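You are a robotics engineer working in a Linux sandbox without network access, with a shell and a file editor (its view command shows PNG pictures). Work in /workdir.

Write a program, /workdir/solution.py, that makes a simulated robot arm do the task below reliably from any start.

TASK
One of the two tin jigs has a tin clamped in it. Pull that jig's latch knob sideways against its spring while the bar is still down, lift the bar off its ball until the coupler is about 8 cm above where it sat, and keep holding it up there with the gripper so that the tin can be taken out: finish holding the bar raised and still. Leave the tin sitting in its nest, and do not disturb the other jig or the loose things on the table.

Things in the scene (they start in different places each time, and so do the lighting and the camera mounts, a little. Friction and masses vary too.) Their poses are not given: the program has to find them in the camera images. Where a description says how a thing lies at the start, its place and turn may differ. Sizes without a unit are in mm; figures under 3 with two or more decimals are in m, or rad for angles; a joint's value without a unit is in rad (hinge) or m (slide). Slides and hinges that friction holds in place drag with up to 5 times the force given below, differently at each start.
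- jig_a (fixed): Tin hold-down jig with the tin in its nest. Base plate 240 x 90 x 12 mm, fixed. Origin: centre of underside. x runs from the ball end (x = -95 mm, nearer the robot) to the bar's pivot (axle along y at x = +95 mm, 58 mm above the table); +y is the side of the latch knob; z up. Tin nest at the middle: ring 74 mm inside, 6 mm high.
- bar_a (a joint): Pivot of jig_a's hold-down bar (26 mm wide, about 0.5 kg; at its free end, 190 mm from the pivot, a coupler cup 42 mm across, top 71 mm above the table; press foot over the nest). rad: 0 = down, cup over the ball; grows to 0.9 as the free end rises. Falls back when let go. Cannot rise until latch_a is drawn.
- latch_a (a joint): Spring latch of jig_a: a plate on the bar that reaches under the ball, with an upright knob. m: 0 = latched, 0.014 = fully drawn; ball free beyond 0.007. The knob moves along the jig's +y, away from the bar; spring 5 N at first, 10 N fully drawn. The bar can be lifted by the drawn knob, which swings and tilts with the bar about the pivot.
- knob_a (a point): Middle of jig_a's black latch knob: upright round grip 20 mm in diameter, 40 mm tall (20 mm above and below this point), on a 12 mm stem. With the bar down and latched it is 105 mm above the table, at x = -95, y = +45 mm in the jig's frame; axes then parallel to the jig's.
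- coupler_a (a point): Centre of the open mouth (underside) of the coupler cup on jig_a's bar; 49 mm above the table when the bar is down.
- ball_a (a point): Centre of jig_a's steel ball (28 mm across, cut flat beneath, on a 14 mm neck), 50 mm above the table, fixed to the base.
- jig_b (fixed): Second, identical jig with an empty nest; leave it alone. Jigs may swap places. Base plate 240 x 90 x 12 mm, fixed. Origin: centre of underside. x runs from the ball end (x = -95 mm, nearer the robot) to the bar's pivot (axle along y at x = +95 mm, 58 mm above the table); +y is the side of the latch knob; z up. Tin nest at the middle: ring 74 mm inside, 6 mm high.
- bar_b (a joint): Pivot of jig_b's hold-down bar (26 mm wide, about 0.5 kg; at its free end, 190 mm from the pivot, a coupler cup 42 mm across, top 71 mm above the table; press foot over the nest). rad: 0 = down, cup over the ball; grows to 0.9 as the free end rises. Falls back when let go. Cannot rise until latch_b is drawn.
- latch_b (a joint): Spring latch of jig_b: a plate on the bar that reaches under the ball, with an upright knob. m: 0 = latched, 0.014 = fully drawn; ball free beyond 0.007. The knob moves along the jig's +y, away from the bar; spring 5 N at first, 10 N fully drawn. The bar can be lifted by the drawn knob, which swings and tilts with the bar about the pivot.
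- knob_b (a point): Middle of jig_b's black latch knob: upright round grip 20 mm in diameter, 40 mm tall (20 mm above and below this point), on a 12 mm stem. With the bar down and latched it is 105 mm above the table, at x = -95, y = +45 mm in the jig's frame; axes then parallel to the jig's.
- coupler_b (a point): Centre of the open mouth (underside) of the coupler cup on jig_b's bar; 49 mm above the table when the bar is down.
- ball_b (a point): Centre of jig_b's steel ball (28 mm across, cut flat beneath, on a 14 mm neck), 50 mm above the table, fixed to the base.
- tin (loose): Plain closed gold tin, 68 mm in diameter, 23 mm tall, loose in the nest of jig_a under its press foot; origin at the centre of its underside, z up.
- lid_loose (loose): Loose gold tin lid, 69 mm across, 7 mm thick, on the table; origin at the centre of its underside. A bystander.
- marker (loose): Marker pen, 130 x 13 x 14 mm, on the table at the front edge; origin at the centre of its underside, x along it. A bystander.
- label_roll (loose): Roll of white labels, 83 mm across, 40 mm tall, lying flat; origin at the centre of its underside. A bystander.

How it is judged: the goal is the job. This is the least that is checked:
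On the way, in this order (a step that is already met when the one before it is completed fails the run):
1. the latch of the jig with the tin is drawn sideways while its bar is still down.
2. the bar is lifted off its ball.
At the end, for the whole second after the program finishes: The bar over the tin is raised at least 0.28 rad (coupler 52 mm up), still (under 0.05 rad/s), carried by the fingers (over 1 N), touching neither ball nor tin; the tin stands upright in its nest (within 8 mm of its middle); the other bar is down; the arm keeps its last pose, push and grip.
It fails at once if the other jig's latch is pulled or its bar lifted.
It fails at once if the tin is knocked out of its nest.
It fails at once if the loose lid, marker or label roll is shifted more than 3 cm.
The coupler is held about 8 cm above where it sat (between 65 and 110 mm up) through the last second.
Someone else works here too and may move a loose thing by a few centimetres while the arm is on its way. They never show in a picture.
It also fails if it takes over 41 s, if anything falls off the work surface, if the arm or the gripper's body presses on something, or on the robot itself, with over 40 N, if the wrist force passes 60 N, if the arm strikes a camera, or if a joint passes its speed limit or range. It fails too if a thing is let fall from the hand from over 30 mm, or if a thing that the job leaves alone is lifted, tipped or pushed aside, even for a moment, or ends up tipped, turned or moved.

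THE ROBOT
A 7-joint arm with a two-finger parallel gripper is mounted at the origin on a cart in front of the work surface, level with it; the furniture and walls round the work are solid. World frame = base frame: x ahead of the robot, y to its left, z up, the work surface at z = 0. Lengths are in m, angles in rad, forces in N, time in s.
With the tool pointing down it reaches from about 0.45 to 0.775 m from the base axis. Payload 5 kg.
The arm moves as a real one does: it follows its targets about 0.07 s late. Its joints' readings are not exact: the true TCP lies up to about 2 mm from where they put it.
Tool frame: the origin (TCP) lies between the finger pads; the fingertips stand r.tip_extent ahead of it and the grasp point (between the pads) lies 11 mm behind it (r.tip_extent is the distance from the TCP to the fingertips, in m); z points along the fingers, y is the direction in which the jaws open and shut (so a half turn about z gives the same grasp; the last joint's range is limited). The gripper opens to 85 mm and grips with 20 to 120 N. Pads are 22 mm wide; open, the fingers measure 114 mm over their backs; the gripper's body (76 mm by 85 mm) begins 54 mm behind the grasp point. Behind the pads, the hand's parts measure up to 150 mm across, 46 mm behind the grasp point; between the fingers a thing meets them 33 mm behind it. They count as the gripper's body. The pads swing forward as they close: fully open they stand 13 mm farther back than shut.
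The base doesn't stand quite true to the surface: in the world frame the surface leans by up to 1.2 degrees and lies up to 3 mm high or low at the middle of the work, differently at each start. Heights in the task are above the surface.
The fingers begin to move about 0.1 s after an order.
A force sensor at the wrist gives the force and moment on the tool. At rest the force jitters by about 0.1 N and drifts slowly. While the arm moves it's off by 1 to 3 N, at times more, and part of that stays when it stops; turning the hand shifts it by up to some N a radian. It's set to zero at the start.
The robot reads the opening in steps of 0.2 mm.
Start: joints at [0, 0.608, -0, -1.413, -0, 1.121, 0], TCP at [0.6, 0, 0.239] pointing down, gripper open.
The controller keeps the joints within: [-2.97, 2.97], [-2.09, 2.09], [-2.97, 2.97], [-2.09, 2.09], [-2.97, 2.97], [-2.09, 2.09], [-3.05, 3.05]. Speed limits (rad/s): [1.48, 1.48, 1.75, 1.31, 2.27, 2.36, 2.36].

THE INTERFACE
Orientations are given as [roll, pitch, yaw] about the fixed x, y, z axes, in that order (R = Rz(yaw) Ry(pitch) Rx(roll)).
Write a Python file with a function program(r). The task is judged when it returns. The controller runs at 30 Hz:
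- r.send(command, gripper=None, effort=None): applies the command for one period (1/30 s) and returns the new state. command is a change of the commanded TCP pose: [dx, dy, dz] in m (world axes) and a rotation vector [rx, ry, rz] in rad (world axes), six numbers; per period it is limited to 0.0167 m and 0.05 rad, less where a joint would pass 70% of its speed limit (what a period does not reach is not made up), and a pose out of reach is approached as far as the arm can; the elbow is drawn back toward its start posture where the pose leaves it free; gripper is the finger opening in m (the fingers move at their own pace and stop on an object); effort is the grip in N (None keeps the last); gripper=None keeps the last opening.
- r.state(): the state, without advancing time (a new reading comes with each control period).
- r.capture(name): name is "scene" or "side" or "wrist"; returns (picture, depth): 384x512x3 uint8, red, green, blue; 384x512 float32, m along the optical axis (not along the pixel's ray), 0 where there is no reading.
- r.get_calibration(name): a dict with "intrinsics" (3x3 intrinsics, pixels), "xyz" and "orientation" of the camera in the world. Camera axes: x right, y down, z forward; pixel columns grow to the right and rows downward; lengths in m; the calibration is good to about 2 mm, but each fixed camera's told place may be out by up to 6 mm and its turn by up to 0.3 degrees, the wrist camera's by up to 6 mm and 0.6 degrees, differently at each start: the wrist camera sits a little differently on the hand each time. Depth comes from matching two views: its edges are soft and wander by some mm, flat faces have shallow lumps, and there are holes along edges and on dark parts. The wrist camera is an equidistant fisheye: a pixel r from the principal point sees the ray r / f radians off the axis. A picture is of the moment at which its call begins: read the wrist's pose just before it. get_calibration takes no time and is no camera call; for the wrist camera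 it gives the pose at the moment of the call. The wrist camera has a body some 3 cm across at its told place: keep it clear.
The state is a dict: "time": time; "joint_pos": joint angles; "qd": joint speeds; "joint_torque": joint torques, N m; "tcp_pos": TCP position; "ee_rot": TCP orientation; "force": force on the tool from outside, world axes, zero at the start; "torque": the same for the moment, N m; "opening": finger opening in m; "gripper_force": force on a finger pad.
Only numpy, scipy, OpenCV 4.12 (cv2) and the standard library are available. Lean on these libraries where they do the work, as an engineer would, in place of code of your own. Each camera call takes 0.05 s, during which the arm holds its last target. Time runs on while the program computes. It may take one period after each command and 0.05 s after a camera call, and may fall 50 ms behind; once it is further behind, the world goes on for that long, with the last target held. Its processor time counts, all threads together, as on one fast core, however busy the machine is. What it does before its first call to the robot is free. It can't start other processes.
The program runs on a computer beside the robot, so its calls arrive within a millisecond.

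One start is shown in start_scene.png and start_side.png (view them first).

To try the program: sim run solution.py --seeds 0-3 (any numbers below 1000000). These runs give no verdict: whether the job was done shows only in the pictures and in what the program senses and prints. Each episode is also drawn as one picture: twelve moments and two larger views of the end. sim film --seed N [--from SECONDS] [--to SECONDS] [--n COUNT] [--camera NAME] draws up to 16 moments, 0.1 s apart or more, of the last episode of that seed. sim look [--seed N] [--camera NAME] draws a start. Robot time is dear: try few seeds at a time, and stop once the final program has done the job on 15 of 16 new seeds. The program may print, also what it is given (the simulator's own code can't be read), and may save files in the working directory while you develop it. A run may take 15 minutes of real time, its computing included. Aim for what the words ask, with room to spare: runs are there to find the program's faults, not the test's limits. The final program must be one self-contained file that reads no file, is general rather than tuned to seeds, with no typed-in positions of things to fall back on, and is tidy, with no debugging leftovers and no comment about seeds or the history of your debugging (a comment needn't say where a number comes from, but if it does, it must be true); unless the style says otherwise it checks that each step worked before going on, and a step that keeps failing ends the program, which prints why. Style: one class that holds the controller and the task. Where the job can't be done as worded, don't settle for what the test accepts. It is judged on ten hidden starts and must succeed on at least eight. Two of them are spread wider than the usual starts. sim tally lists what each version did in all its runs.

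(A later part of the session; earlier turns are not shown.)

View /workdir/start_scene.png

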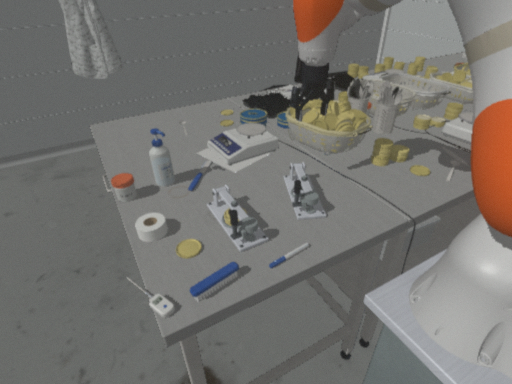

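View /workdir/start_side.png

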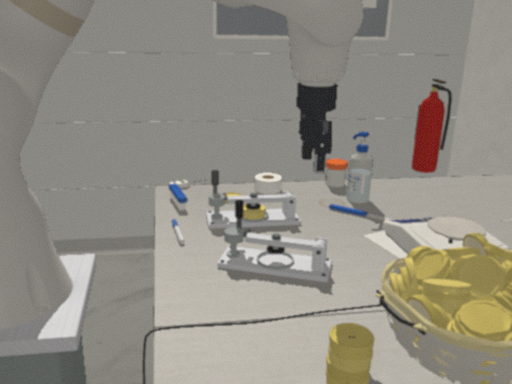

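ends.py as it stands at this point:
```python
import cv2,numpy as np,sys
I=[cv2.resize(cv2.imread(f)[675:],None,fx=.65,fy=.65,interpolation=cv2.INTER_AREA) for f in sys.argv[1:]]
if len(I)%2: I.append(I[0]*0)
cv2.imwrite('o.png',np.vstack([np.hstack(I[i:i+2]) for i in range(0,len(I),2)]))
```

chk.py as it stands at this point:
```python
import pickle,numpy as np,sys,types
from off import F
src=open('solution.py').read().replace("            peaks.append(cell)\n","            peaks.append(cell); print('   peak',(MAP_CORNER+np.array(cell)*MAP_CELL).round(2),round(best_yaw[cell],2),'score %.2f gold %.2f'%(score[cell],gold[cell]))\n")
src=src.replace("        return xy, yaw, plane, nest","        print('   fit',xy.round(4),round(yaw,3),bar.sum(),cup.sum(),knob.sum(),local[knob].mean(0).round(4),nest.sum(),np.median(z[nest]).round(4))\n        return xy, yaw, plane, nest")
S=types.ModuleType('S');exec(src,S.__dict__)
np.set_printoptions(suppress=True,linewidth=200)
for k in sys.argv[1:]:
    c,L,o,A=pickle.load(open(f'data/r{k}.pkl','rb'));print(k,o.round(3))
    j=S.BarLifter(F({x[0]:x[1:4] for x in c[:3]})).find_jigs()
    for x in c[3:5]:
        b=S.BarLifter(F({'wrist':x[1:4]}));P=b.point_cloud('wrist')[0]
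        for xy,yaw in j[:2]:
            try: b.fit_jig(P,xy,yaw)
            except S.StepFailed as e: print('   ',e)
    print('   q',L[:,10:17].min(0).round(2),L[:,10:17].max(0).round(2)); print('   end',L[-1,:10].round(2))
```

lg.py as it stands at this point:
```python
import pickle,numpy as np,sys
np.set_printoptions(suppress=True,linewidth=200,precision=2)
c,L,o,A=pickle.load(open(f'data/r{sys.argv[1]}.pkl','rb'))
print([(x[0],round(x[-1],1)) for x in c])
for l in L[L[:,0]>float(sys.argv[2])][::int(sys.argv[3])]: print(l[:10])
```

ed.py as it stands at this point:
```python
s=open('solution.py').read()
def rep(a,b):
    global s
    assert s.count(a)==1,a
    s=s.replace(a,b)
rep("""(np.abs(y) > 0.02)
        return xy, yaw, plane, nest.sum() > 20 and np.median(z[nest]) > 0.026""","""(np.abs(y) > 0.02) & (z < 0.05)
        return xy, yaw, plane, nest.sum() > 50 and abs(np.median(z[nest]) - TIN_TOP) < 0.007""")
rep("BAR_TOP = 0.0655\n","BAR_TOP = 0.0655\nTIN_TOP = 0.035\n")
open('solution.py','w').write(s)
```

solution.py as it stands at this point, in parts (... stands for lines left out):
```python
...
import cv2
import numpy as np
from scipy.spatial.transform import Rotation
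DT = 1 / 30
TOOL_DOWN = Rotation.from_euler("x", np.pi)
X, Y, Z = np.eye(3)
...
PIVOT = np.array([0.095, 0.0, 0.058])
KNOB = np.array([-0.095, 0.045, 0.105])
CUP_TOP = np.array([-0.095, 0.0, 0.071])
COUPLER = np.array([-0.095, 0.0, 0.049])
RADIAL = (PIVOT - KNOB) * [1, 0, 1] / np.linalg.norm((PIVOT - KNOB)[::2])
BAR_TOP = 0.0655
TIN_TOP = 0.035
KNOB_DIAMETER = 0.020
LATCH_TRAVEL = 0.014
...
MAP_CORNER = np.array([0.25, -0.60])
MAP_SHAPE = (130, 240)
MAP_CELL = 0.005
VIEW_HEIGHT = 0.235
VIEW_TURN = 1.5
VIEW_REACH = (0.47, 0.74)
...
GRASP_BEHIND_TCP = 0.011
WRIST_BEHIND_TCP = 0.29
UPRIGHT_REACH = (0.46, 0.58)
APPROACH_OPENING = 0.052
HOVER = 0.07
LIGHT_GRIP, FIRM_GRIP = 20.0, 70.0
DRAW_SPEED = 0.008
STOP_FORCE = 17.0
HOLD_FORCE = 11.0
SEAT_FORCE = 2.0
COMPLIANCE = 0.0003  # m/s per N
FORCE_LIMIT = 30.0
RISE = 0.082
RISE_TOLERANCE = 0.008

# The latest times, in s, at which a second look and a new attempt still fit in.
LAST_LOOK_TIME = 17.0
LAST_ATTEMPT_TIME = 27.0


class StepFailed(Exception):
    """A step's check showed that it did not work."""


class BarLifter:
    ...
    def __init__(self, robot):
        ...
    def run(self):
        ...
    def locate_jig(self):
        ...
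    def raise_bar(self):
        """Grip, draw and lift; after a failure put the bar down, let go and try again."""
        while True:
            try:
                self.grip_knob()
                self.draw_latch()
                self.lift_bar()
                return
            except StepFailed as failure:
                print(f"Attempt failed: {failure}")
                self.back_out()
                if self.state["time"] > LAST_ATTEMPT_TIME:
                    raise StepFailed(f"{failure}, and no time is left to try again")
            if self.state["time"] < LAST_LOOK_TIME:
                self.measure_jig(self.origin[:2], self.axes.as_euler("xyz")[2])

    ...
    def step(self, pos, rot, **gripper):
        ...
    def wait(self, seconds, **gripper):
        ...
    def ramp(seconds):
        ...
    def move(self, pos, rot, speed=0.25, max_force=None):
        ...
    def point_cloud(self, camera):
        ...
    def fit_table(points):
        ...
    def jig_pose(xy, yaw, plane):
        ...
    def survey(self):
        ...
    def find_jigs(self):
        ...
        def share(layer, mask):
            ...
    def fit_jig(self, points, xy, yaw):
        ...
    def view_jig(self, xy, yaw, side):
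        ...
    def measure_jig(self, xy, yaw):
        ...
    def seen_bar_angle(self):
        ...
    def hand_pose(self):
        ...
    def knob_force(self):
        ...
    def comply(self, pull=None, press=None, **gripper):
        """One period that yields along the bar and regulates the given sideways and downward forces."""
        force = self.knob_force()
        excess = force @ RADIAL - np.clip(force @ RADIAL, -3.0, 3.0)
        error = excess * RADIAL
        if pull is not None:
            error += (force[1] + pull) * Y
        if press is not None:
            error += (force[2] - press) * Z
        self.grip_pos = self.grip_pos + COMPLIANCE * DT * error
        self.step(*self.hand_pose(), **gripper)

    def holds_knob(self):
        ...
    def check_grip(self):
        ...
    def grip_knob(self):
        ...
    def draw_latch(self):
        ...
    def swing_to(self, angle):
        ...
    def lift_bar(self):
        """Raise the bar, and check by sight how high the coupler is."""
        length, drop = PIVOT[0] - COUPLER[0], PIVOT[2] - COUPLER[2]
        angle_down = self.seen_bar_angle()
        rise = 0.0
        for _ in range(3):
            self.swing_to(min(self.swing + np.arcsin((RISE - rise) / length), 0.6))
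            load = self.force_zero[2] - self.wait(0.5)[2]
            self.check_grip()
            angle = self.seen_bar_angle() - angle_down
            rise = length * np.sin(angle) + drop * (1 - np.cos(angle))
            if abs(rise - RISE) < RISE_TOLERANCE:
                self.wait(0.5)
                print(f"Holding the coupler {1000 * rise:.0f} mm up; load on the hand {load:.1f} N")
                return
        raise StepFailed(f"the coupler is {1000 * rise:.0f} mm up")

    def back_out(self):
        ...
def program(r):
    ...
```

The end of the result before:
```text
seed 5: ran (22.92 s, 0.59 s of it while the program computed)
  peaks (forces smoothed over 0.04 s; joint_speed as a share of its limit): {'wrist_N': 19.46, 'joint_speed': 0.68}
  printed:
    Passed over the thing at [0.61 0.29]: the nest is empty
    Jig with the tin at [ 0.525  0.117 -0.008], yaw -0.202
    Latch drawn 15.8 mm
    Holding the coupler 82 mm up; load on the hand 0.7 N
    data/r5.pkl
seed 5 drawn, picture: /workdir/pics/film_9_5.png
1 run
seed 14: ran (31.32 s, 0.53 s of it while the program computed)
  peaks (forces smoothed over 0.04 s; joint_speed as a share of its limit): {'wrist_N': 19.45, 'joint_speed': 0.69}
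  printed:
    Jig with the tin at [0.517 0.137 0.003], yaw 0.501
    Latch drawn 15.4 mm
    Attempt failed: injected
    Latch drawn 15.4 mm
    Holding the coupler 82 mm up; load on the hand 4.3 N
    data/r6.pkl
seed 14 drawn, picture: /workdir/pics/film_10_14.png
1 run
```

```bash
cd /workdir; python3 ends.py pics/film_9_5.png pics/film_10_14.png; python3 chk.py 5 6; python3 lg.py 5 17 6;echo; python3 lg.py 6 14 8
```

View /workdir/o.png

```text
5 [ 0.525  0.117 -0.008]
   peak [0.61 0.29] -0.7 score 1.29 gold 0.00
   peak [0.52 0.11] -0.17 score 1.24 gold 0.64
   peak [0.64 0.15] 1.05 score 0.94 gold 0.00
   fit [0.5296 0.1204] -0.047 602 522 303 [-0.0887  0.052   0.1169] 366 0.0218
   fit [0.6139 0.2762] -0.755 2086 1129 421 [-0.0937  0.0432  0.1212] 448 0.0124
   fit [0.5251 0.1122] -0.207 2026 1079 399 [-0.0941  0.0436  0.1202] 541 0.0338
    no bar and coupler seen from above
   q [-0.11  0.36 -0.31 -2.08 -0.14  0.31 -1.54] [ 0.72  0.72  0.29 -1.23  0.1   1.19  1.6 ]
   end [ 21.62 -92.82  60.32  94.66   0.45  -3.81 -11.52  -2.43  18.62  73.42]
6 [0.517 0.137 0.003]
   peak [0.55 0.35] 0.44 score 1.30 gold 0.00
   peak [0.51 0.14] 0.44 score 1.25 gold 0.30
   peak [0.86 0.05] -1.4 score 0.86 gold 0.00
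   fit [0.5169 0.1393] 0.503 2251 1122 482 [-0.0941  0.043   0.1189] 565 0.0333
   fit [0.5619 0.3359] 0.422 937 678 198 [-0.0936  0.0475  0.1124] 148 0.0125
   fit [0.5173 0.1357] 0.499 2223 1090 409 [-0.0943  0.0416  0.1183] 566 0.0334
    no bar and coupler seen from above
   q [-0.1   0.37 -0.15 -1.84 -0.13  0.89 -1.55] [ 0.52  0.86  0.27 -1.33  0.07  1.63  1.59]
   end [ 30.02 -96.28  59.63  93.99   0.45   3.26 -11.22  -3.43  18.44  73.71]
[('scene', 0.1), ('side', 0.1), ('wrist', 0.1), ('wrist', 3.3), ('wrist', 4.9), ('wrist', 8.7), ('wrist', 17.2), ('wrist', 21.1)]
[ 17.02 -92.28  60.66  94.53   0.     2.98 -14.45   1.72  18.62  73.74]
[ 17.27 -92.28  60.5   94.53   0.     2.73 -13.05   0.84  18.62  73.45]
[ 17.48 -92.25  60.46  94.52   0.01   2.54 -11.18  -3.83  18.62  73.02]
[ 17.68 -92.23  60.45  94.52   0.02   1.89 -11.03  -3.95  18.62  73.13]
[ 17.88 -92.23  60.46  94.52   0.05   1.6  -11.06  -4.3   18.62  73.14]
[ 18.07 -92.23  60.46  94.52   0.07   1.02 -10.53  -3.32  18.62  73.16]
[ 18.27 -92.23  60.47  94.52   0.11  -0.22 -10.77  -3.47  18.62  73.2 ]
[ 18.48 -92.23  60.48  94.52   0.14  -0.61 -11.04  -3.21  18.62  73.25]
[ 18.68 -92.23  60.48  94.52   0.18  -2.23 -10.94  -3.13  18.62  73.31]
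[ 18.88 -92.23  60.48  94.52   0.22  -3.19 -10.96  -2.82  18.62  73.37]
[ 19.07 -92.25  60.47  94.52   0.26  -4.46 -11.17  -2.69  18.62  73.42]
[ 19.27 -92.31  60.46  94.54   0.3   -4.92 -11.32  -2.16  18.62  73.46]
[ 19.48 -92.4   60.43  94.56   0.34  -5.5  -11.61  -1.92  18.62  73.48]
[ 19.68 -92.5   60.41  94.58   0.37  -5.41 -11.02  -2.37  18.62  73.48]
[ 19.88 -92.59  60.39  94.61   0.4   -5.42 -11.53  -2.23  18.62  73.48]
[ 20.07 -92.68  60.36  94.63   0.42  -5.19 -11.6   -2.12  18.62  73.48]
[ 20.27 -92.75  60.33  94.65   0.44  -4.72 -11.2   -2.5   18.62  73.46]
[ 20.48 -92.8   60.32  94.66   0.45  -4.46 -11.25  -2.36  18.62  73.45]
[ 20.68 -92.82  60.32  94.66   0.45  -3.92 -11.59  -2.39  18.62  73.44]
[ 20.88 -92.82  60.32  94.66   0.45  -3.77 -11.46  -2.43  18.62  73.42]
[ 21.07 -92.82  60.32  94.66   0.45  -3.89 -11.57  -2.38  18.62  73.42]
[ 21.32 -92.82  60.32  94.66   0.45  -3.79 -11.54  -2.34  18.62  73.42]
[ 21.52 -92.82  60.32  94.66   0.45  -3.98 -11.51  -2.35  18.62  73.42]

[('scene', 0.1), ('side', 0.1), ('wrist', 0.1), ('wrist', 2.5), ('wrist', 6.3), ('wrist', 25.6), ('wrist', 29.5)]
[ 14.02 -97.72  59.84  94.35   0.01  -0.11 -12.57  -2.61  18.44  73.7 ]
[ 14.28 -97.72  59.78  94.35   0.04   1.03 -11.37  -2.75  18.44  73.67]
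[ 14.55 -97.72  59.77  94.35   0.09   1.49 -11.23  -3.21  18.44  73.69]
[ 14.82 -97.69  59.76  94.35   0.14   3.43 -11.01  -3.6   18.44  73.68]
[ 15.08 -97.58  59.75  94.32   0.18   3.8  -11.41  -3.12  18.44  73.68]
[ 15.35 -97.43  59.74  94.28   0.2    4.23 -10.95  -3.5   18.44  73.68]
[ 15.62 -97.34  59.72  94.26   0.19   3.18 -11.63  -2.97  18.44  73.71]
[ 15.88 -97.33  59.74  94.26   0.15   1.67 -10.86  -2.75  18.44  73.74]
[ 16.15 -97.33  59.77  94.26   0.1   -0.18 -10.65  -2.23  18.44  73.73]
[ 16.42 -97.33  59.8   94.26   0.05  -1.32 -10.56  -1.91  18.44  73.74]
[ 16.68 -97.33  59.81  94.26   0.01  -2.03 -10.85  -1.66  18.44  73.74]
[ 16.95 -97.33  59.27  94.24   0.    -2.48 -11.79   0.67  18.44  74.33]
[ 17.22 -97.36  55.    94.4    0.    -2.38  -8.74   2.09  18.44  74.19]
[ 17.48 -97.36  50.73  94.4    0.    -2.22  -7.36   2.21  18.44  74.14]
[ 17.75 -97.36  46.47  94.4    0.    -2.15  -5.71   2.3   18.44  74.13]
[ 18.02 -97.36  44.87  94.4    0.     0.33  -0.11   0.06  26.67   0.  ]
[ 18.28 -97.36  44.87  94.4    0.     0.07  -0.02  -0.32  51.91   0.  ]
[ 18.55 -97.36  44.87  94.4    0.     0.04   0.19  -2.99  51.91   0.  ]
[ 18.82 -97.36  44.87  94.4    0.     0.4   -0.11   3.4   51.91   0.  ]
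[ 19.08 -97.72  45.    94.34   0.     0.07  -0.1   -0.3   51.91   0.  ]
[ 19.35 -97.72  45.    94.34   0.    -0.02  -0.16  -0.19  51.91   0.  ]
[ 19.62 -97.72  45.    94.34   0.     0.02  -0.07  -0.13  51.91   0.  ]
[ 19.88 -97.72  45.    94.34   0.     0.08  -0.17   0.16  51.91   0.  ]
[ 20.15 -97.72  45.    94.34   0.     0.01   0.05   0.36  51.91   0.  ]
[ 20.42 -97.72  45.    94.34   0.     0.12   0.05   0.11  51.91   0.  ]
[ 20.68 -97.72  45.    94.34   0.     0.42  -0.56  -0.25  51.91   0.  ]
[ 20.95 -97.72  45.    94.34   0.     0.18  -0.28  -0.71  51.91   0.  ]
[ 21.22 -97.72  45.    94.34   0.    -0.06  -0.1   -0.27  51.91   0.  ]
[ 21.48 -97.72  45.    94.34   0.     0.11  -0.16  -0.11  51.91   0.  ]
[ 21.75 -97.72  45.    94.24   0.     0.05  -0.06  -0.04  43.68   0.  ]
[ 22.02 -97.72  44.86  94.24   0.    -0.17  -3.79   3.7   19.33  26.27]
[ 22.28 -97.72  44.67  94.25   0.    -0.12  -1.64   2.1   19.33  26.23]
[ 22.55 -97.72  44.58  94.26   0.     0.11  -0.73   2.04  19.33  26.22]
[ 22.82 -97.72  44.55  94.4    0.     0.17  -0.32   2.38  18.44  74.39]
[ 23.08 -97.72  45.34  94.4    0.     0.28  -1.94   1.91  18.44  74.14]
[ 23.35 -97.72  47.48  94.38   0.     0.01  -6.12   1.99  18.44  74.15]
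[ 23.62 -97.72  49.61  94.38   0.     0.25  -6.98   1.98  18.44  74.15]
[ 23.88 -97.72  51.74  94.37   0.    -0.07  -7.48   2.06  18.44  74.15]
[ 24.15 -97.72  53.88  94.37   0.    -0.02  -8.19   1.82  18.44  74.18]
[ 24.42 -97.72  56.01  94.37   0.    -0.29  -8.71   2.09  18.44  74.17]
[ 24.68 -97.72  58.14  94.36   0.    -0.2   -9.84   1.92  18.44  74.17]
[ 24.95 -97.72  60.28  94.36   0.    -0.34 -10.26   2.14  18.44  74.17]
[ 25.22 -97.72  60.34  94.34   0.    -0.4  -18.07   1.97  18.44  74.29]
[ 25.48 -97.72  59.97  94.35   0.    -0.5  -14.06   2.15  18.44  74.28]
[ 25.8  -97.72  59.83  94.35   0.01  -0.37 -11.95  -2.5   18.44  73.74]
[ 26.07 -97.72  59.8   94.35   0.02   0.02 -11.3   -2.46  18.44  73.67]
[ 26.33 -97.72  59.78  94.35   0.05   1.4  -11.32  -2.81  18.44  73.71]
[ 26.6  -97.72  59.78  94.35   0.09   2.22 -11.    -3.01  18.44  73.7 ]
[ 26.87 -97.68  59.77  94.34   0.14   2.98 -11.05  -3.47  18.44  73.7 ]
[ 27.13 -97.56  59.76  94.31   0.2    4.44 -11.38  -3.51  18.44  73.69]
[ 27.4  -97.35  59.74  94.26   0.25   5.47 -11.42  -3.62  18.44  73.69]
[ 27.67 -97.13  59.73  94.2    0.3    5.26 -11.06  -3.64  18.44  73.69]
[ 27.93 -96.91  59.73  94.15   0.35   5.22 -10.92  -3.95  18.44  73.69]
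[ 28.2  -96.69  59.69  94.1    0.39   5.1  -11.28  -3.76  18.44  73.7 ]
[ 28.47 -96.51  59.68  94.05   0.42   4.4  -11.49  -3.92  18.44  73.7 ]
[ 28.73 -96.37  59.64  94.01   0.44   3.76 -11.34  -3.35  18.44  73.71]
[ 29.   -96.28  59.63  93.99   0.45   3.21 -11.14  -3.29  18.44  73.71]
[ 29.27 -96.28  59.63  93.99   0.45   3.22 -11.24  -3.4   18.44  73.71]
[ 29.58 -96.28  59.63  93.99   0.45   3.26 -11.24  -3.37  18.44  73.71]
[ 29.85 -96.28  59.63  93.99   0.45   3.29 -11.26  -3.39  18.44  73.71]
```

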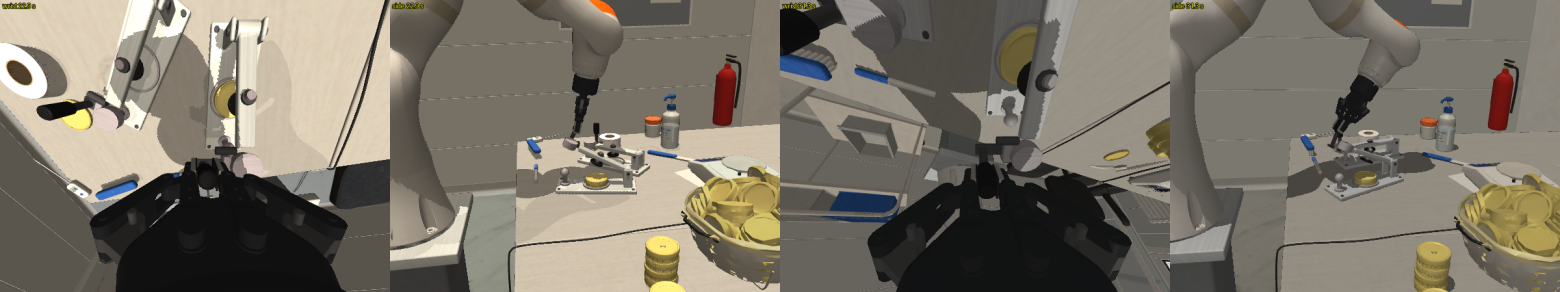

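```bash
cd /workdir; cat > ed.py <<'E'
s=open('solution.py').read()
def rep(a,b):
    global s
    assert s.count(a)==1,a
    s=s.replace(a,b)
rep("""        excess = force @ RADIAL - np.clip(force @ RADIAL, -3.0, 3.0)
        error = excess * RADIAL
""","""        error = (force @ RADIAL - RADIAL_FORCE) * RADIAL
""")
rep("One period that yields along the bar and regulates the given sideways and downward forces.","One period that regulates the force along the bar and the given pull and press.")
rep("SEAT_FORCE = 2.0\n","SEAT_FORCE = 2.0\nRADIAL_FORCE = 2.0  # away from the pivot, so that the hand bears the raised bar's weight\n")
rep("""            load = self""","""            for _ in range(round(0.8 / DT)):
                self.comply(pull=HOLD_FORCE)
            load = self""")
rep("""                self.back_out()
                if self.state["time"] > LAST_ATTEMPT_TIME:
                    raise StepFailed(f"{failure}, and no time is left to try again")
""","""                self.back_out()
                if self.state["time"] > LAST_ATTEMPT_TIME:
                    raise StepFailed(f"{failure}, and no time is left to try again") from None
""")
rep("LAST_LOOK_TIME = 17.0\nLAST_ATTEMPT_TIME = 27.0","LAST_LOOK_TIME = 17.0\nLAST_ATTEMPT_TIME = 26.0")
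open('solution.py','w').write(s)
E
python3 ed.py; cat solution.py; sim run solution.py --seeds 100-103
```

```text
"""Unlatch the jig that holds the tin, lift its bar by the latch knob and hold it up.

Jig frame: origin under the middle of the base plate, x towards the pivot, y towards
the knob, z up. Lengths are in m, angles in rad, forces in N.
"""
import cv2
import numpy as np
from scipy.spatial.transform import Rotation

DT = 1 / 30
TOOL_DOWN = Rotation.from_euler("x", np.pi)
X, Y, Z = np.eye(3)

# The jig, in its own frame, with the bar down.
PIVOT = np.array([0.095, 0.0, 0.058])
KNOB = np.array([-0.095, 0.045, 0.105])
CUP_TOP = np.array([-0.095, 0.0, 0.071])
COUPLER = np.array([-0.095, 0.0, 0.049])
RADIAL = (PIVOT - KNOB) * [1, 0, 1] / np.linalg.norm((PIVOT - KNOB)[::2])
BAR_TOP = 0.0655
TIN_TOP = 0.035
KNOB_DIAMETER = 0.020
LATCH_TRAVEL = 0.014

# Looking.
MAP_CORNER = np.array([0.25, -0.60])
MAP_SHAPE = (130, 240)
MAP_CELL = 0.005
VIEW_HEIGHT = 0.235
VIEW_TURN = 1.5
VIEW_REACH = (0.47, 0.74)

# Gripping, drawing and lifting.
GRASP_BEHIND_TCP = 0.011
WRIST_BEHIND_TCP = 0.29
UPRIGHT_REACH = (0.46, 0.58)
APPROACH_OPENING = 0.052
HOVER = 0.07
LIGHT_GRIP, FIRM_GRIP = 20.0, 70.0
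DRAW_SPEED = 0.008
STOP_FORCE = 17.0
HOLD_FORCE = 11.0
SEAT_FORCE = 2.0
RADIAL_FORCE = 2.0  # away from the pivot, so that the hand bears the raised bar's weight
COMPLIANCE = 0.0003  # m/s per N
FORCE_LIMIT = 30.0
RISE = 0.082
RISE_TOLERANCE = 0.008

# The latest times, in s, at which a second look and a new attempt still fit in.
LAST_LOOK_TIME = 17.0
LAST_ATTEMPT_TIME = 26.0


class StepFailed(Exception):
    """A step's check showed that it did not work."""


class BarLifter:
    """The arm's controller and the task."""

    def __init__(self, robot):
        self.robot = robot
        self.state = robot.state()
        self.pos = np.array(self.state["tcp_pos"])
        self.rot = Rotation.from_euler("xyz", self.state["ee_rot"])
        self.force_zero = np.zeros(3)
        # The pose of the jig with the tin.
        self.origin = np.zeros(3)
        self.axes = Rotation.identity()
        # The hand on the knob: its pose in the jig frame with the bar down, and the swing.
        self.grip_pos = np.zeros(3)
        self.grip_rot = TOOL_DOWN
        self.swing = 0.0

    # ------------------------------------------------------------------ task

    def run(self):
        try:
            self.locate_jig()
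            self.raise_bar()
        except StepFailed as failure:
            print(f"Stopped: {failure}")

    def locate_jig(self):
        """Look at the likely jigs in turn until one proves to hold the tin."""
        for xy, yaw in self.find_jigs():
            try:
                self.measure_jig(xy, yaw)
                return
            except StepFailed as failure:
                print(f"Passed over the thing at {np.round(xy, 2)}: {failure}")
        raise StepFailed("found no jig with a tin in it")

    def raise_bar(self):
        """Grip, draw and lift; after a failure put the bar down, let go and try again."""
        while True:
            try:
                self.grip_knob()
                self.draw_latch()
                self.lift_bar()
                return
            except StepFailed as failure:
                print(f"Attempt failed: {failure}")
                self.back_out()
                if self.state["time"] > LAST_ATTEMPT_TIME:
                    raise StepFailed(f"{failure}, and no time is left to try again") from None
            if self.state["time"] < LAST_LOOK_TIME:
                self.measure_jig(self.origin[:2], self.axes.as_euler("xyz")[2])

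    # ---------------------------------------------------------------- motion

    def step(self, pos, rot, **gripper):
        """Command a TCP pose for one period."""
        change = np.r_[pos - self.pos, (rot * self.rot.inv()).as_rotvec()]
        self.state = self.robot.send(change, **gripper)
        self.pos, self.rot = pos, rot

    def wait(self, seconds, **gripper):
        """Hold the pose; return the mean force meanwhile."""
        forces = []
        for _ in range(round(seconds / DT)):
            self.step(self.pos, self.rot, **gripper)
            forces.append(self.state["force"])
        return np.mean(forces, axis=0)

    @staticmethod
    def ramp(seconds):
        """A smooth run from 0 to 1, one value per period."""
        count = int(max(seconds, 0.4) / DT)
        return 0.5 - 0.5 * np.cos(np.pi * np.arange(1, count + 1) / count)

    def move(self, pos, rot, speed=0.25, max_force=None):
        """Move in a straight line, come to rest and check the arrival."""
        for _ in range(2):
            start_pos, start_rot = self.pos, self.rot
            start_force = self.state["force"]
            turn = (rot * start_rot.inv()).as_rotvec()
            seconds = max(np.linalg.norm(pos - start_pos) / speed, np.linalg.norm(turn) / 1.35)
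            for u in self.ramp(seconds * np.pi / 2):
                self.step(start_pos + u * (pos - start_pos), Rotation.from_rotvec(u * turn) * start_rot)
                if max_force and np.linalg.norm(self.state["force"] - start_force) > max_force:
                    raise StepFailed("the hand touched something on its way")
            self.wait(0.25)
            reached_pos = np.array(self.state["tcp_pos"])
            reached_rot = Rotation.from_euler("xyz", self.state["ee_rot"])
            if np.linalg.norm(reached_pos - pos) < 0.002 and (reached_rot * rot.inv()).magnitude() < 0.01:
                return
            self.pos, self.rot = reached_pos, reached_rot
        raise StepFailed(f"the arm cannot reach {np.round(pos, 3)}")

    # ---------------------------------------------------------------- vision

    def point_cloud(self, camera):
        """World points and their colours from one camera."""
        calibration = self.robot.get_calibration(camera)
        picture, depth = self.robot.capture(camera)
        k = np.asarray(calibration["intrinsics"])
        row, column = np.nonzero(depth > 0)
        rays = np.c_[(column - k[0, 2]) / k[0, 0], (row - k[1, 2]) / k[1, 1]]
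        if camera == "wrist":
            angle = np.maximum(np.linalg.norm(rays, axis=1, keepdims=True), 1e-9)
            rays *= np.tan(angle) / angle
        points = np.c_[rays, np.ones(len(rays))] * depth[row, column, None]
        turn = Rotation.from_euler("xyz", calibration["orientation"]).as_matrix()
        return points @ turn.T + calibration["xyz"], picture[row, column]

    @staticmethod
    def fit_table(points):
        """The table as (a, b, c) in z = a x + b y + c."""
        points = points[np.abs(points[:, 2]) < 0.025][::5]
        if len(points) < 200:
            raise StepFailed("the table is not in view")
        design = np.c_[points[:, :2], np.ones(len(points))]
        plane = np.array([0.0, 0.0, np.median(points[:, 2])])
        for band in (0.012, 0.007, 0.004, 0.003, 0.002):
            near = np.abs(design @ plane - points[:, 2]) < band
            plane = np.linalg.lstsq(design[near], points[near, 2], rcond=None)[0]
        return plane

    @staticmethod
    def jig_pose(xy, yaw, plane):
        """Origin and axes of a jig standing on the table plane."""
        normal = np.r_[-plane[:2], 1.0]
        lean = Rotation.from_rotvec(np.cross(Z, normal / np.linalg.norm(normal)))
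        return np.r_[xy, plane @ np.r_[xy, 1.0]], lean * Rotation.from_euler("z", yaw)

    def survey(self):
        """Maps of the work area from all cameras: bar-high things, knob-high things, gold."""
        maps = np.zeros((3, *MAP_SHAPE), np.float32)
        for camera in ("scene", "side", "wrist"):
            points, colours = self.point_cloud(camera)
            cells = np.floor((points[:, :2] - MAP_CORNER) / MAP_CELL).astype(int)
            inside = np.all((cells >= 0) & (cells < MAP_SHAPE), axis=1)
            points, colours, cells = points[inside], colours[inside].astype(float), cells[inside]
            plane = self.fit_table(points)
            height = points[:, 2] - points[:, :2] @ plane[:2] - plane[2]
            gold = colours[:, 2] < 0.7 * colours[:, :2].min(axis=1) - 8
            layers = ((height > 0.048) & (height < 0.082),
                      (height > 0.090) & (height < 0.135),
                      (height > 0.012) & (height < 0.045) & gold)
            for layer, chosen in zip(maps, layers):
                layer[tuple(cells[chosen].T)] = 1
        return maps

    def find_jigs(self):
        """Rough (xy, yaw) of the likely jigs, the one showing the most gold first."""
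        bar_map, knob_map, gold_map = self.survey()
        wide_bar_map = cv2.dilate(bar_map, np.ones((2, 2), np.uint8))
        wide_knob_map = cv2.dilate(knob_map, np.ones((3, 3), np.uint8))
        dx, dy = np.mgrid[-32:33, -32:33] * MAP_CELL

        def share(layer, mask):
            kernel = mask.astype(np.float32) / mask.sum()
            return cv2.filter2D(layer, -1, kernel, borderType=cv2.BORDER_CONSTANT)

        yaws = np.radians(np.arange(-80, 81, 5))
        scores = []
        for yaw in yaws:
            x = dx * np.cos(yaw) + dy * np.sin(yaw)
            y = dy * np.cos(yaw) - dx * np.sin(yaw)
            bar = (np.abs(x) < 0.11) & (np.abs(y) < 0.012)
            flanks = (x > -0.055) & (x < 0.07) & (np.abs(y) > 0.03) & (np.abs(y) < 0.06)
            ends = (np.abs(x) > 0.125) & (np.abs(x) < 0.15) & (np.abs(y) < 0.025)
            knob = np.hypot(x - KNOB[0], y - KNOB[1]) < 0.012
            scores.append(share(wide_bar_map, bar) - share(bar_map, flanks | ends)
                          + 0.3 * share(wide_knob_map, knob) - share(knob_map, bar | flanks))
        score, best_yaw = np.max(scores, axis=0), yaws[np.argmax(scores, axis=0)]
        gold = share(gold_map, np.hypot(dx, dy) < 0.04)

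        peaks = []
        while len(peaks) < 3 and score.max() > 0.4:
            cell = np.unravel_index(score.argmax(), score.shape)
            peaks.append(cell)
            cv2.circle(score, (int(cell[1]), int(cell[0])), round(0.09 / MAP_CELL), 0, -1)
        peaks[:2] = sorted(peaks[:2], key=lambda cell: -gold[cell])
        return [(MAP_CORNER + (np.array(cell) + 0.5) * MAP_CELL, best_yaw[cell]) for cell in peaks]

    def fit_jig(self, points, xy, yaw):
        """Refine a jig's pose on a view from above: (xy, yaw, table plane, holds the tin)."""
        points = points[np.linalg.norm(points[:, :2] - xy, axis=1) < 0.19]
        plane = self.fit_table(points)
        points = points[points[:, 2] - points[:, :2] @ plane[:2] - plane[2] > 0.006]
        for margin in (0.02, 0.012, 0.006, 0.004, 0.004):
            origin, axes = self.jig_pose(xy, yaw, plane)
            local = axes.inv().apply(points - origin)
            x, y, z = local.T
            bar = (np.abs(z - BAR_TOP) < 0.005) & (x > -0.05) & (x < 0.06) & (np.abs(y) < 0.015 + margin)
            cup = (np.abs(z - CUP_TOP[2]) < 0.003) & (np.hypot(x - CUP_TOP[0], y) < 0.021 + margin)
            if bar.sum() < 300 or cup.sum() < 100:
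                raise StepFailed("no bar and coupler seen from above")
            slope, offset = np.polyfit(x[bar], y[bar], 1)
            cup_x = x[cup].mean()
            yaw += np.arctan(slope)
            cup_centre = origin + axes.apply([cup_x, slope * cup_x + offset, CUP_TOP[2]])
            xy = (cup_centre - self.jig_pose(xy, yaw, plane)[1].apply(CUP_TOP))[:2]
        knob = (z > 0.095) & (z < 0.135) & (np.hypot(x - KNOB[0], y - KNOB[1]) < 0.016)
        if knob.sum() < 10:
            raise StepFailed("no knob seen beside the coupler")
        nest = (np.hypot(x, y) < 0.031) & (np.abs(y) > 0.02) & (z < 0.05)
        return xy, yaw, plane, nest.sum() > 50 and abs(np.median(z[nest]) - TIN_TOP) < 0.007

    def view_jig(self, xy, yaw, side):
        """Look straight down on a jig, the hand turned about a quarter turn to one side."""
        spot = xy - 0.04 * np.array([np.cos(yaw), np.sin(yaw)])
        reach = np.linalg.norm(spot)
        target = np.r_[spot * np.clip(reach, *VIEW_REACH) / reach, VIEW_HEIGHT]
        rot = Rotation.from_euler("z", np.arctan2(target[1], target[0]) + side * VIEW_TURN) * TOOL_DOWN
        mount = self.rot.inv().apply(self.robot.get_calibration("wrist")["xyz"] - self.pos)
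        self.move(target - rot.apply(mount) * [1, 1, 0], rot)
        for tries_left in (1, 0):
            try:
                return self.fit_jig(self.point_cloud("wrist")[0], xy, yaw)
            except StepFailed:
                if not tries_left:
                    raise

    def measure_jig(self, xy, yaw):
        """Take a jig's pose from two opposite views, which cancels the camera's mounting error."""
        xy1, yaw1, plane1, has_tin = self.view_jig(xy, yaw, -1)
        if not has_tin:
            raise StepFailed("the nest is empty")
        xy2, yaw2, plane2, has_tin = self.view_jig(xy1, yaw1, 1)
        if not has_tin or np.linalg.norm(xy2 - xy1) > 0.03 or abs(yaw2 - yaw1) > 0.08:
            raise StepFailed("the two views of the jig disagree")
        yaw = (yaw1 + yaw2) / 2
        self.origin, self.axes = self.jig_pose((xy1 + xy2) / 2, yaw, (plane1 + plane2) / 2)
        print(f"Jig with the tin at {np.round(self.origin, 3)}, yaw {yaw:.3f}")

    def seen_bar_angle(self):
        """The angle about the pivot at which the wrist camera sees the top of the bar."""
        x, y, z = (self.axes.inv().apply(self.point_cloud("wrist")[0] - self.origin) - PIVOT).T
        radius = np.hypot(x, z)
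        chosen = (np.abs(y) < 0.007) & (radius > 0.11) & (radius < 0.145) & (x < 0) & (z > -0.005)
        if chosen.sum() < 50:
            raise StepFailed("the bar is not in view")
        return np.median(np.arctan2(z[chosen], -x[chosen]))

    # -------------------------------------------------------- hand on the knob

    def hand_pose(self):
        """World pose of the hand when its grip pose has swung with the bar."""
        swing = Rotation.from_rotvec(self.swing * Y)
        pos = self.origin + self.axes.apply(PIVOT + swing.apply(self.grip_pos - PIVOT))
        return pos, self.axes * swing * self.grip_rot

    def knob_force(self):
        """The force on the hand, in axes that swing with the bar."""
        bar_axes = self.axes * Rotation.from_rotvec(self.swing * Y)
        return bar_axes.inv().apply(self.state["force"] - self.force_zero)

    def comply(self, pull=None, press=None, **gripper):
        """One period that regulates the force along the bar and the given pull and press."""
        force = self.knob_force()
        error = (force @ RADIAL - RADIAL_FORCE) * RADIAL
        if pull is not None:
            error += (force[1] + pull) * Y
        if press is not None:
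            error += (force[2] - press) * Z
        self.grip_pos = self.grip_pos + COMPLIANCE * DT * error
        self.step(*self.hand_pose(), **gripper)

    def holds_knob(self):
        return abs(self.state["opening"] - KNOB_DIAMETER) < 0.004

    def check_grip(self):
        if not self.holds_knob():
            raise StepFailed(f"the knob is not in the grip (opening {1000 * self.state['opening']:.1f} mm)")

    def grip_knob(self):
        """Come down over the knob with the jaws across the bar and close on it."""
        # For a near or far knob the hand leans, to keep the wrist within reach over the whole arc.
        reach = np.linalg.norm((self.origin + self.axes.apply(KNOB))[:2])
        lean = np.clip((np.clip(reach, *UPRIGHT_REACH) - reach) / WRIST_BEHIND_TCP, -0.25, 0.25)
        self.grip_rot = Rotation.from_rotvec(lean * Y) * TOOL_DOWN
        self.grip_pos = KNOB + self.grip_rot.apply(GRASP_BEHIND_TCP * Z)
        self.swing = 0.0
        pos, rot = self.hand_pose()
        self.wait(DT, gripper=APPROACH_OPENING, effort=LIGHT_GRIP)
        self.move(pos + HOVER * Z, rot)
        self.move(pos, rot, speed=0.08, max_force=8.0)
        self.force_zero = self.wait(0.2)
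        for _ in range(round(1.0 / DT)):
            self.comply(pull=0.0, press=SEAT_FORCE, gripper=0.0)
        for _ in range(round(0.4 / DT)):
            self.comply(pull=0.0, press=SEAT_FORCE, effort=FIRM_GRIP)
        self.check_grip()

    def draw_latch(self):
        """Pull the knob sideways until the latch meets its stop, keeping the bar seated."""
        start = self.grip_pos[1]
        while -self.knob_force()[1] < STOP_FORCE:
            if self.grip_pos[1] - start > LATCH_TRAVEL + 0.010:
                raise StepFailed("the latch's stop was not felt")
            self.grip_pos = self.grip_pos + DRAW_SPEED * DT * Y
            self.comply(press=SEAT_FORCE)
        for _ in range(round(0.5 / DT)):
            self.comply(pull=HOLD_FORCE, press=SEAT_FORCE)
        drawn = self.grip_pos[1] - start
        self.check_grip()
        if drawn < 0.009:
            raise StepFailed(f"the latch stuck after {1000 * drawn:.1f} mm")
        print(f"Latch drawn {1000 * drawn:.1f} mm")

    def swing_to(self, angle):
        """Carry the drawn knob along its arc about the pivot."""
        start = self.swing
        for u in self.ramp(abs(angle - start) / 0.13):
            self.swing = start + u * (angle - start)
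            self.comply(pull=HOLD_FORCE)
            self.check_grip()
            if np.linalg.norm(self.knob_force()) > FORCE_LIMIT:
                raise StepFailed("the bar does not move freely")

    def lift_bar(self):
        """Raise the bar, and check by sight how high the coupler is."""
        length, drop = PIVOT[0] - COUPLER[0], PIVOT[2] - COUPLER[2]
        angle_down = self.seen_bar_angle()
        rise = 0.0
        for _ in range(3):
            self.swing_to(min(self.swing + np.arcsin((RISE - rise) / length), 0.6))
            for _ in range(round(0.8 / DT)):
                self.comply(pull=HOLD_FORCE)
            load = self.force_zero[2] - self.wait(0.5)[2]
            self.check_grip()
            angle = self.seen_bar_angle() - angle_down
            rise = length * np.sin(angle) + drop * (1 - np.cos(angle))
            if abs(rise - RISE) < RISE_TOLERANCE:
                self.wait(0.5)
                print(f"Holding the coupler {1000 * rise:.0f} mm up; load on the hand {load:.1f} N")
                return
        raise StepFailed(f"the coupler is {1000 * rise:.0f} mm up")

    def back_out(self):
        """Lower the bar and ease the latch back if the knob is held, then let go and rise."""
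        if self.holds_knob():
            self.swing_to(0.0)
            while self.grip_pos[1] > KNOB[1] and self.knob_force()[1] < -2.0:
                self.grip_pos = self.grip_pos - 2 * DRAW_SPEED * DT * Y
                self.comply(press=SEAT_FORCE)
        self.wait(0.5, gripper=APPROACH_OPENING, effort=LIGHT_GRIP)
        self.move(self.pos + HOVER * Z, self.rot)


def program(r):
    BarLifter(r).run()
seed 100: ran (22.37 s, 0.55 s of it while the program computed)
  peaks (forces smoothed over 0.04 s; joint_speed as a share of its limit): {'wrist_N': 20.27, 'joint_speed': 0.62}
  printed:
    Jig with the tin at [ 0.644  0.224 -0.003], yaw -0.609
    Latch drawn 16.0 mm
    Holding the coupler 83 mm up; load on the hand 2.8 N
seed 101: ran (20.95 s, 0.53 s of it while the program computed)
  peaks (forces smoothed over 0.04 s; joint_speed as a share of its limit): {'wrist_N': 20.25, 'joint_speed': 0.6}
  printed:
    Jig with the tin at [0.61  0.017 0.003], yaw -0.022
    Latch drawn 15.6 mm
    Holding the coupler 82 mm up; load on the hand 3.4 N
seed 102: ran (22.63 s, 0.52 s of it while the program computed)
  peaks (forces smoothed over 0.04 s; joint_speed as a share of its limit): {'wrist_N': 20.76, 'joint_speed': 0.6}
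  printed:
    Jig with the tin at [ 0.468  0.218 -0.008], yaw -0.484
    Latch drawn 16.0 mm
    Holding the coupler 83 mm up; load on the hand 3.8 N
seed 103: ran (20.87 s, 0.59 s of it while the program computed)
  peaks (forces smoothed over 0.04 s; joint_speed as a share of its limit): {'wrist_N': 19.56, 'joint_speed': 0.6}
  printed:
    Jig with the tin at [ 0.577 -0.039 -0.003], yaw 0.078
    Latch drawn 15.4 mm
    Holding the coupler 82 mm up; load on the hand 3.5 N
seed 100 drawn, picture: /workdir/pics/film_14_100.png
seed 101 drawn, picture: /workdir/pics/film_14_101.png
seed 102 drawn, picture: /workdir/pics/film_14_102.png
seed 103 drawn, picture: /workdir/pics/film_14_103.png
4 run
```

```bash
cd /workdir; sim run solution.py --seeds 104-109 | grep -v drawn
```

```text
seed 104: ran (22.48 s, 0.53 s of it while the program computed)
  peaks (forces smoothed over 0.04 s; joint_speed as a share of its limit): {'wrist_N': 20.29, 'joint_speed': 0.59}
  printed:
    Jig with the tin at [0.521 0.225 0.   ], yaw -0.510
    Holding the coupler 83 mm up; load on the hand 2.8 N
seed 105: ran (23.18 s, 0.53 s of it while the program computed)
  peaks (forces smoothed over 0.04 s; joint_speed as a share of its limit): {'wrist_N': 20.7, 'joint_speed': 0.62}
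  printed:
    Jig with the tin at [0.557 0.399 0.003], yaw -0.131
    Holding the coupler 82 mm up; load on the hand 2.2 N
seed 106: ran (20.52 s, 0.61 s of it while the program computed)
  peaks (forces smoothed over 0.04 s; joint_speed as a share of its limit): {'wrist_N': 19.32, 'joint_speed': 0.64}
  printed:
    Jig with the tin at [ 0.545 -0.003 -0.001], yaw 0.322
    Holding the coupler 81 mm up; load on the hand 3.0 N
seed 107: ran (21.72 s, 0.68 s of it while the program computed)
  peaks (forces smoothed over 0.04 s; joint_speed as a share of its limit): {'wrist_N': 20.28, 'joint_speed': 0.58}
  printed:
    Jig with the tin at [ 0.616  0.225 -0.005], yaw -0.024
    Holding the coupler 82 mm up; load on the hand 4.1 N
seed 108: ran (22.42 s, 0.53 s of it while the program computed)
  peaks (forces smoothed over 0.04 s; joint_speed as a share of its limit): {'wrist_N': 20.9, 'joint_speed': 0.59}
  printed:
    Jig with the tin at [0.532 0.263 0.001], yaw -0.236
    Holding the coupler 83 mm up; load on the hand 3.9 N
seed 109: ran (21.02 s, 0.51 s of it while the program computed)
  peaks (forces smoothed over 0.04 s; joint_speed as a share of its limit): {'wrist_N': 19.73, 'joint_speed': 0.64}
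  printed:
    Jig with the tin at [0.517 0.028 0.006], yaw -0.178
    Holding the coupler 82 mm up; load on the hand 2.8 N
6 run
```

```bash
cd /workdir; sim run solution.py --seeds 110-115 | grep -v picture; python3 ends.py pics/film_*_10[0-7].png; mv o.png o1.png; python3 ends.py pics/film_*_10[89].png pics/film_*_11[0-5].png; sim tally
```

View /workdir/o1.png

View /workdir/o.png

```text
seed 110: ran (21.07 s, 0.52 s of it while the program computed)
  peaks (forces smoothed over 0.04 s; joint_speed as a share of its limit): {'wrist_N': 20.07, 'joint_speed': 0.69}
  printed:
    Jig with the tin at [0.514 0.07  0.001], yaw -0.146
    Latch drawn 15.5 mm
    Holding the coupler 82 mm up; load on the hand 3.4 N
seed 111: ran (22.03 s, 0.58 s of it while the program computed)
  peaks (forces smoothed over 0.04 s; joint_speed as a share of its limit): {'wrist_N': 19.54, 'joint_speed': 0.6}
  printed:
    Jig with the tin at [0.611 0.215 0.003], yaw -0.377
    Latch drawn 16.0 mm
    Holding the coupler 82 mm up; load on the hand 3.3 N
seed 112: ran (22.32 s, 0.63 s of it while the program computed)
  peaks (forces smoothed over 0.04 s; joint_speed as a share of its limit): {'wrist_N': 19.97, 'joint_speed': 0.59}
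  printed:
    Jig with the tin at [ 0.518  0.232 -0.002], yaw -0.251
    Latch drawn 16.0 mm
    Holding the coupler 82 mm up; load on the hand 2.7 N
seed 113: ran (22.07 s, 0.55 s of it while the program computed)
  peaks (forces smoothed over 0.04 s; joint_speed as a share of its limit): {'wrist_N': 20.8, 'joint_speed': 0.61}
  printed:
    Jig with the tin at [ 0.468  0.239 -0.   ], yaw 0.037
    Latch drawn 15.7 mm
    Holding the coupler 82 mm up; load on the hand 3.3 N
seed 114: ran (20.85 s, 0.47 s of it while the program computed)
  peaks (forces smoothed over 0.04 s; joint_speed as a share of its limit): {'wrist_N': 19.68, 'joint_speed': 0.62}
  printed:
    Jig with the tin at [ 0.57  -0.025 -0.001], yaw -0.028
    Latch drawn 15.4 mm
    Holding the coupler 82 mm up; load on the hand 3.8 N
seed 115: ran (20.87 s, 0.46 s of it while the program computed)
  peaks (forces smoothed over 0.04 s; joint_speed as a share of its limit): {'wrist_N': 19.14, 'joint_speed': 0.61}
  printed:
    Jig with the tin at [ 0.581 -0.002 -0.008], yaw -0.042
    Latch drawn 15.5 mm
    Holding the coupler 82 mm up; load on the hand 3.4 N
6 run
version 1, grab.py: 2 runs, on seeds 0-1; peak wrist force 0 N, highest fall 0 mm, largest shift of a thing to be left alone 0 mm
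version 2, dev1.py: 1 runs, on seeds 0; peak wrist force 1 N, highest fall 0 mm, largest shift of a thing to be left alone 0 mm
version 3, dev.py: 1 runs, on seeds 0; peak wrist force 26 N, highest fall 0 mm, largest shift of a thing to be left alone 0 mm
version 4, dev.py: 4 runs, on seeds 0-3; peak wrist force 20 N, highest fall 0 mm, largest shift of a thing to be left alone 0 mm
version 5, devA.py: 1 runs, on seeds 5; peak wrist force 20 N, highest fall 0 mm, largest shift of a thing to be left alone 0 mm
version 6, devB.py: 1 runs, on seeds 14; peak wrist force 19 N, highest fall 0 mm, largest shift of a thing to be left alone 0 mm
version 7, solution.py as it stands: 16 runs, on seeds 100-115; peak wrist force 21 N, highest fall 0 mm, largest shift of a thing to be left alone 0 mm
```

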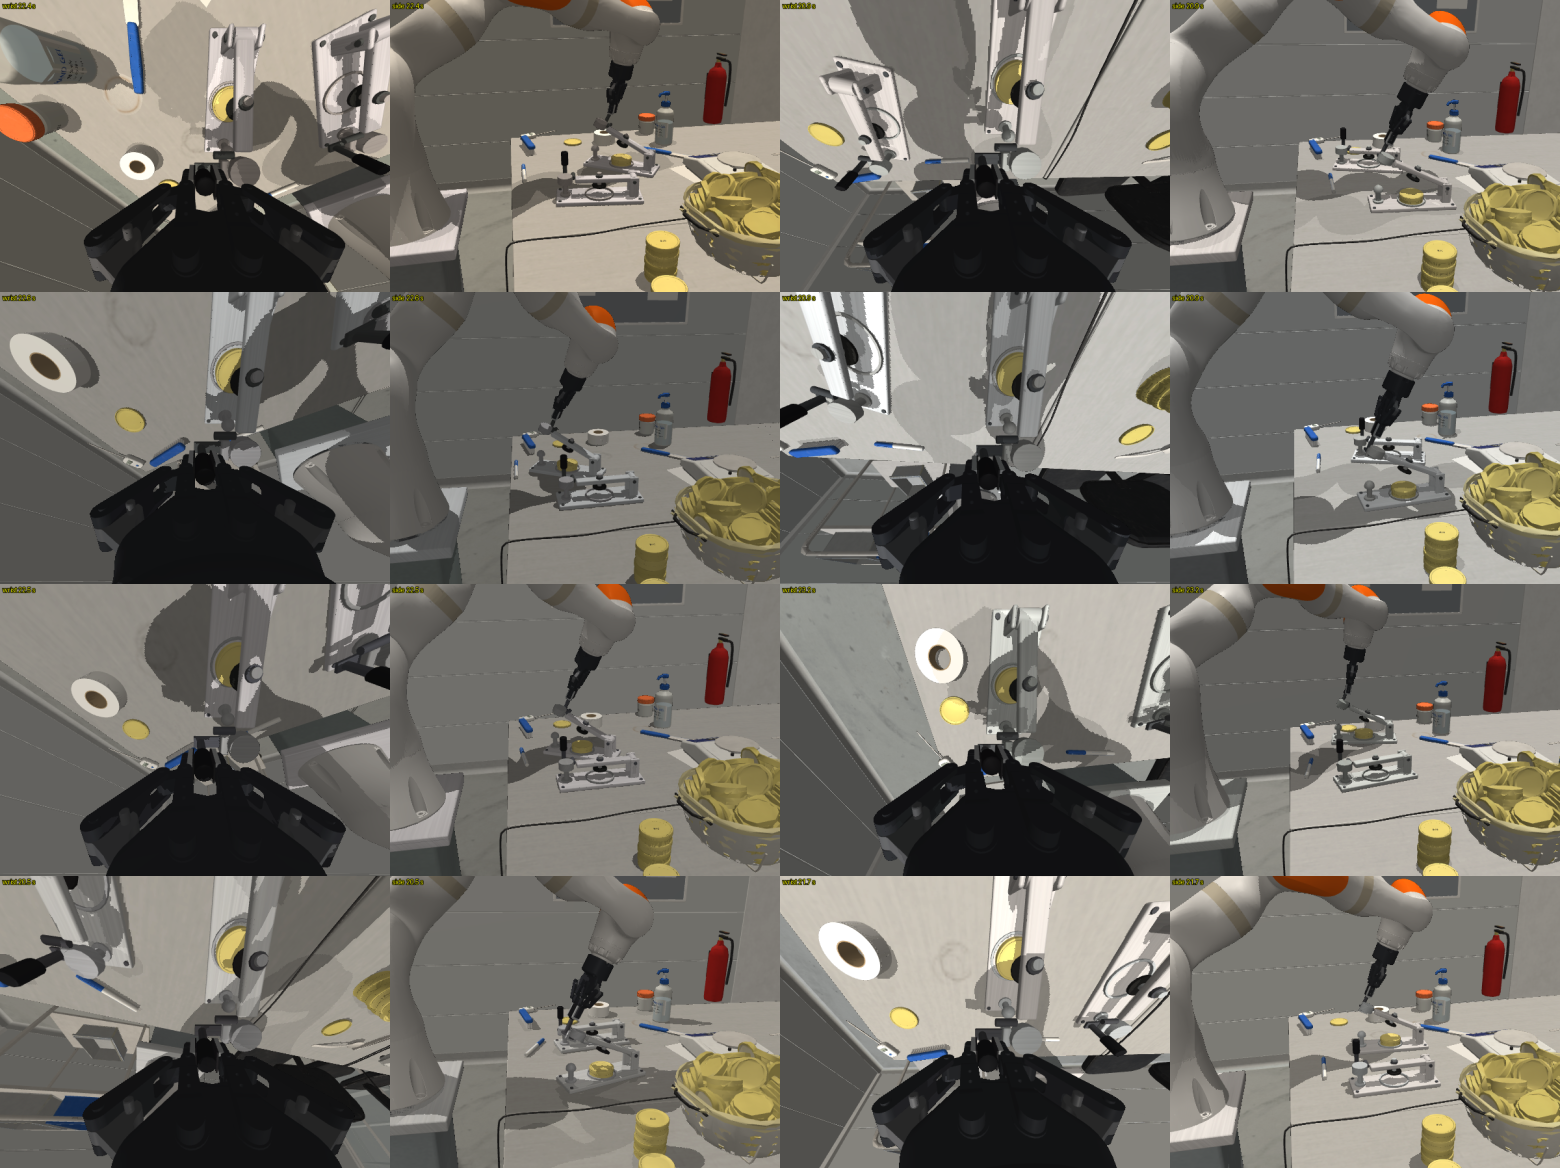

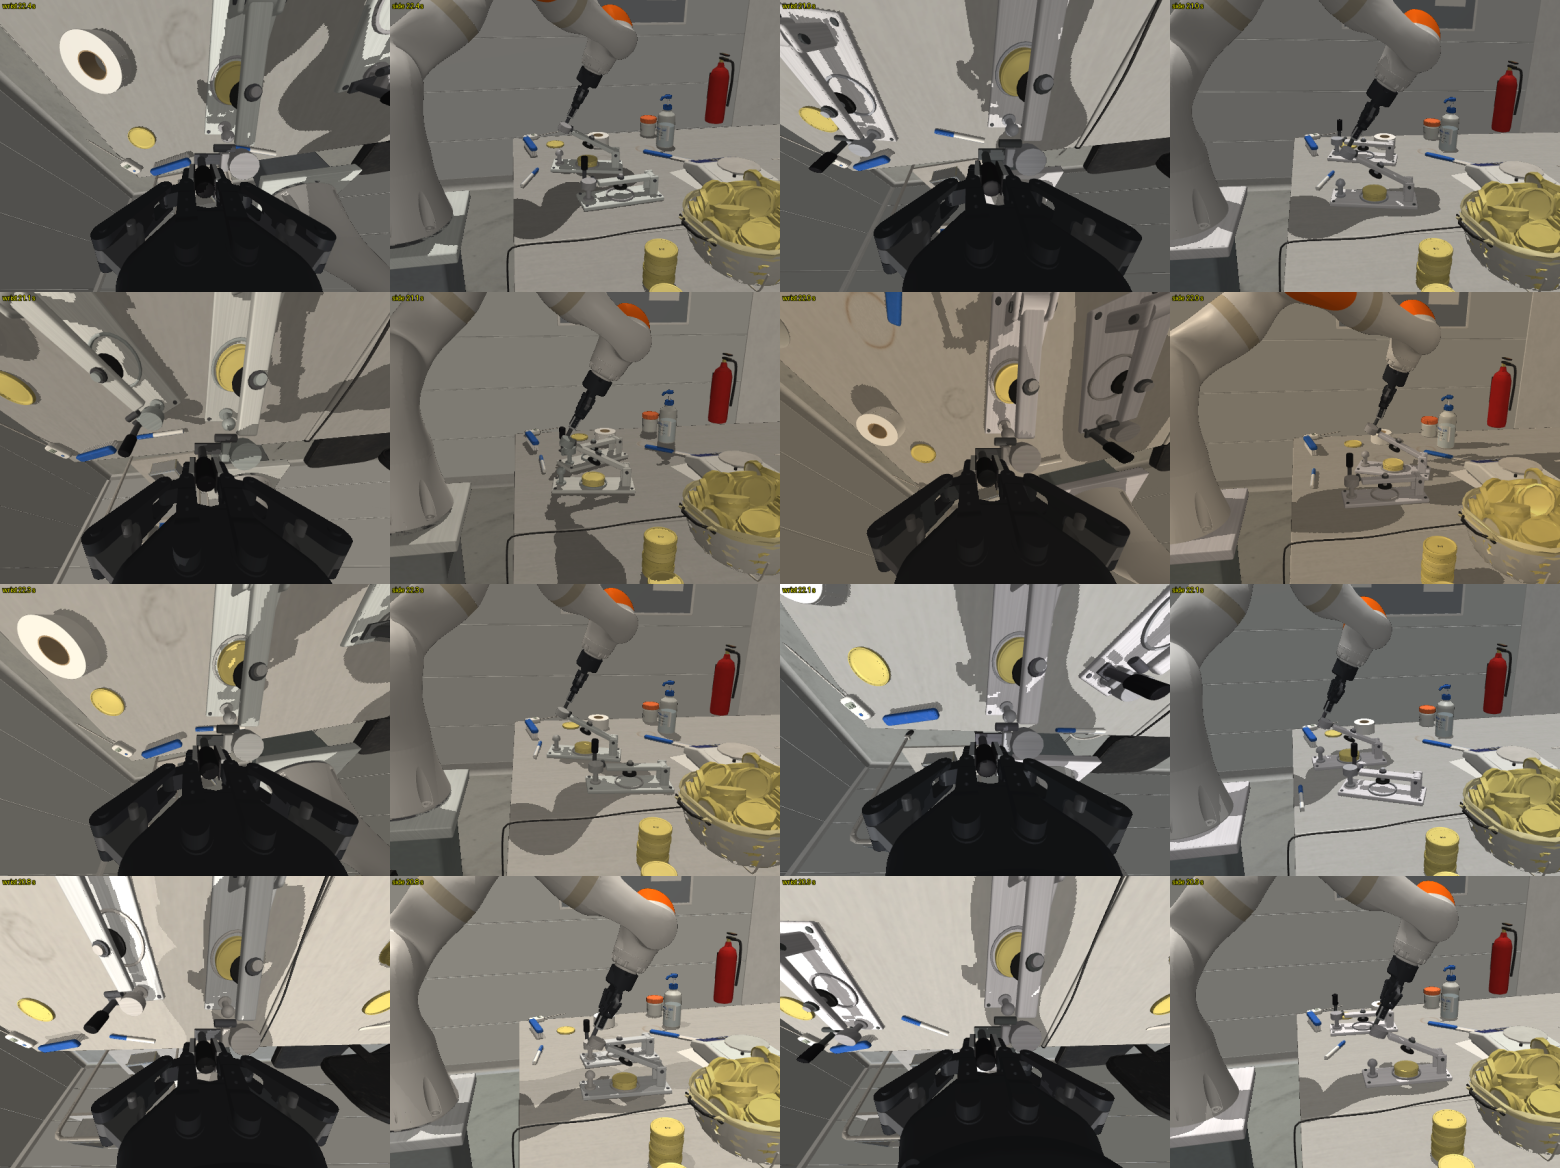

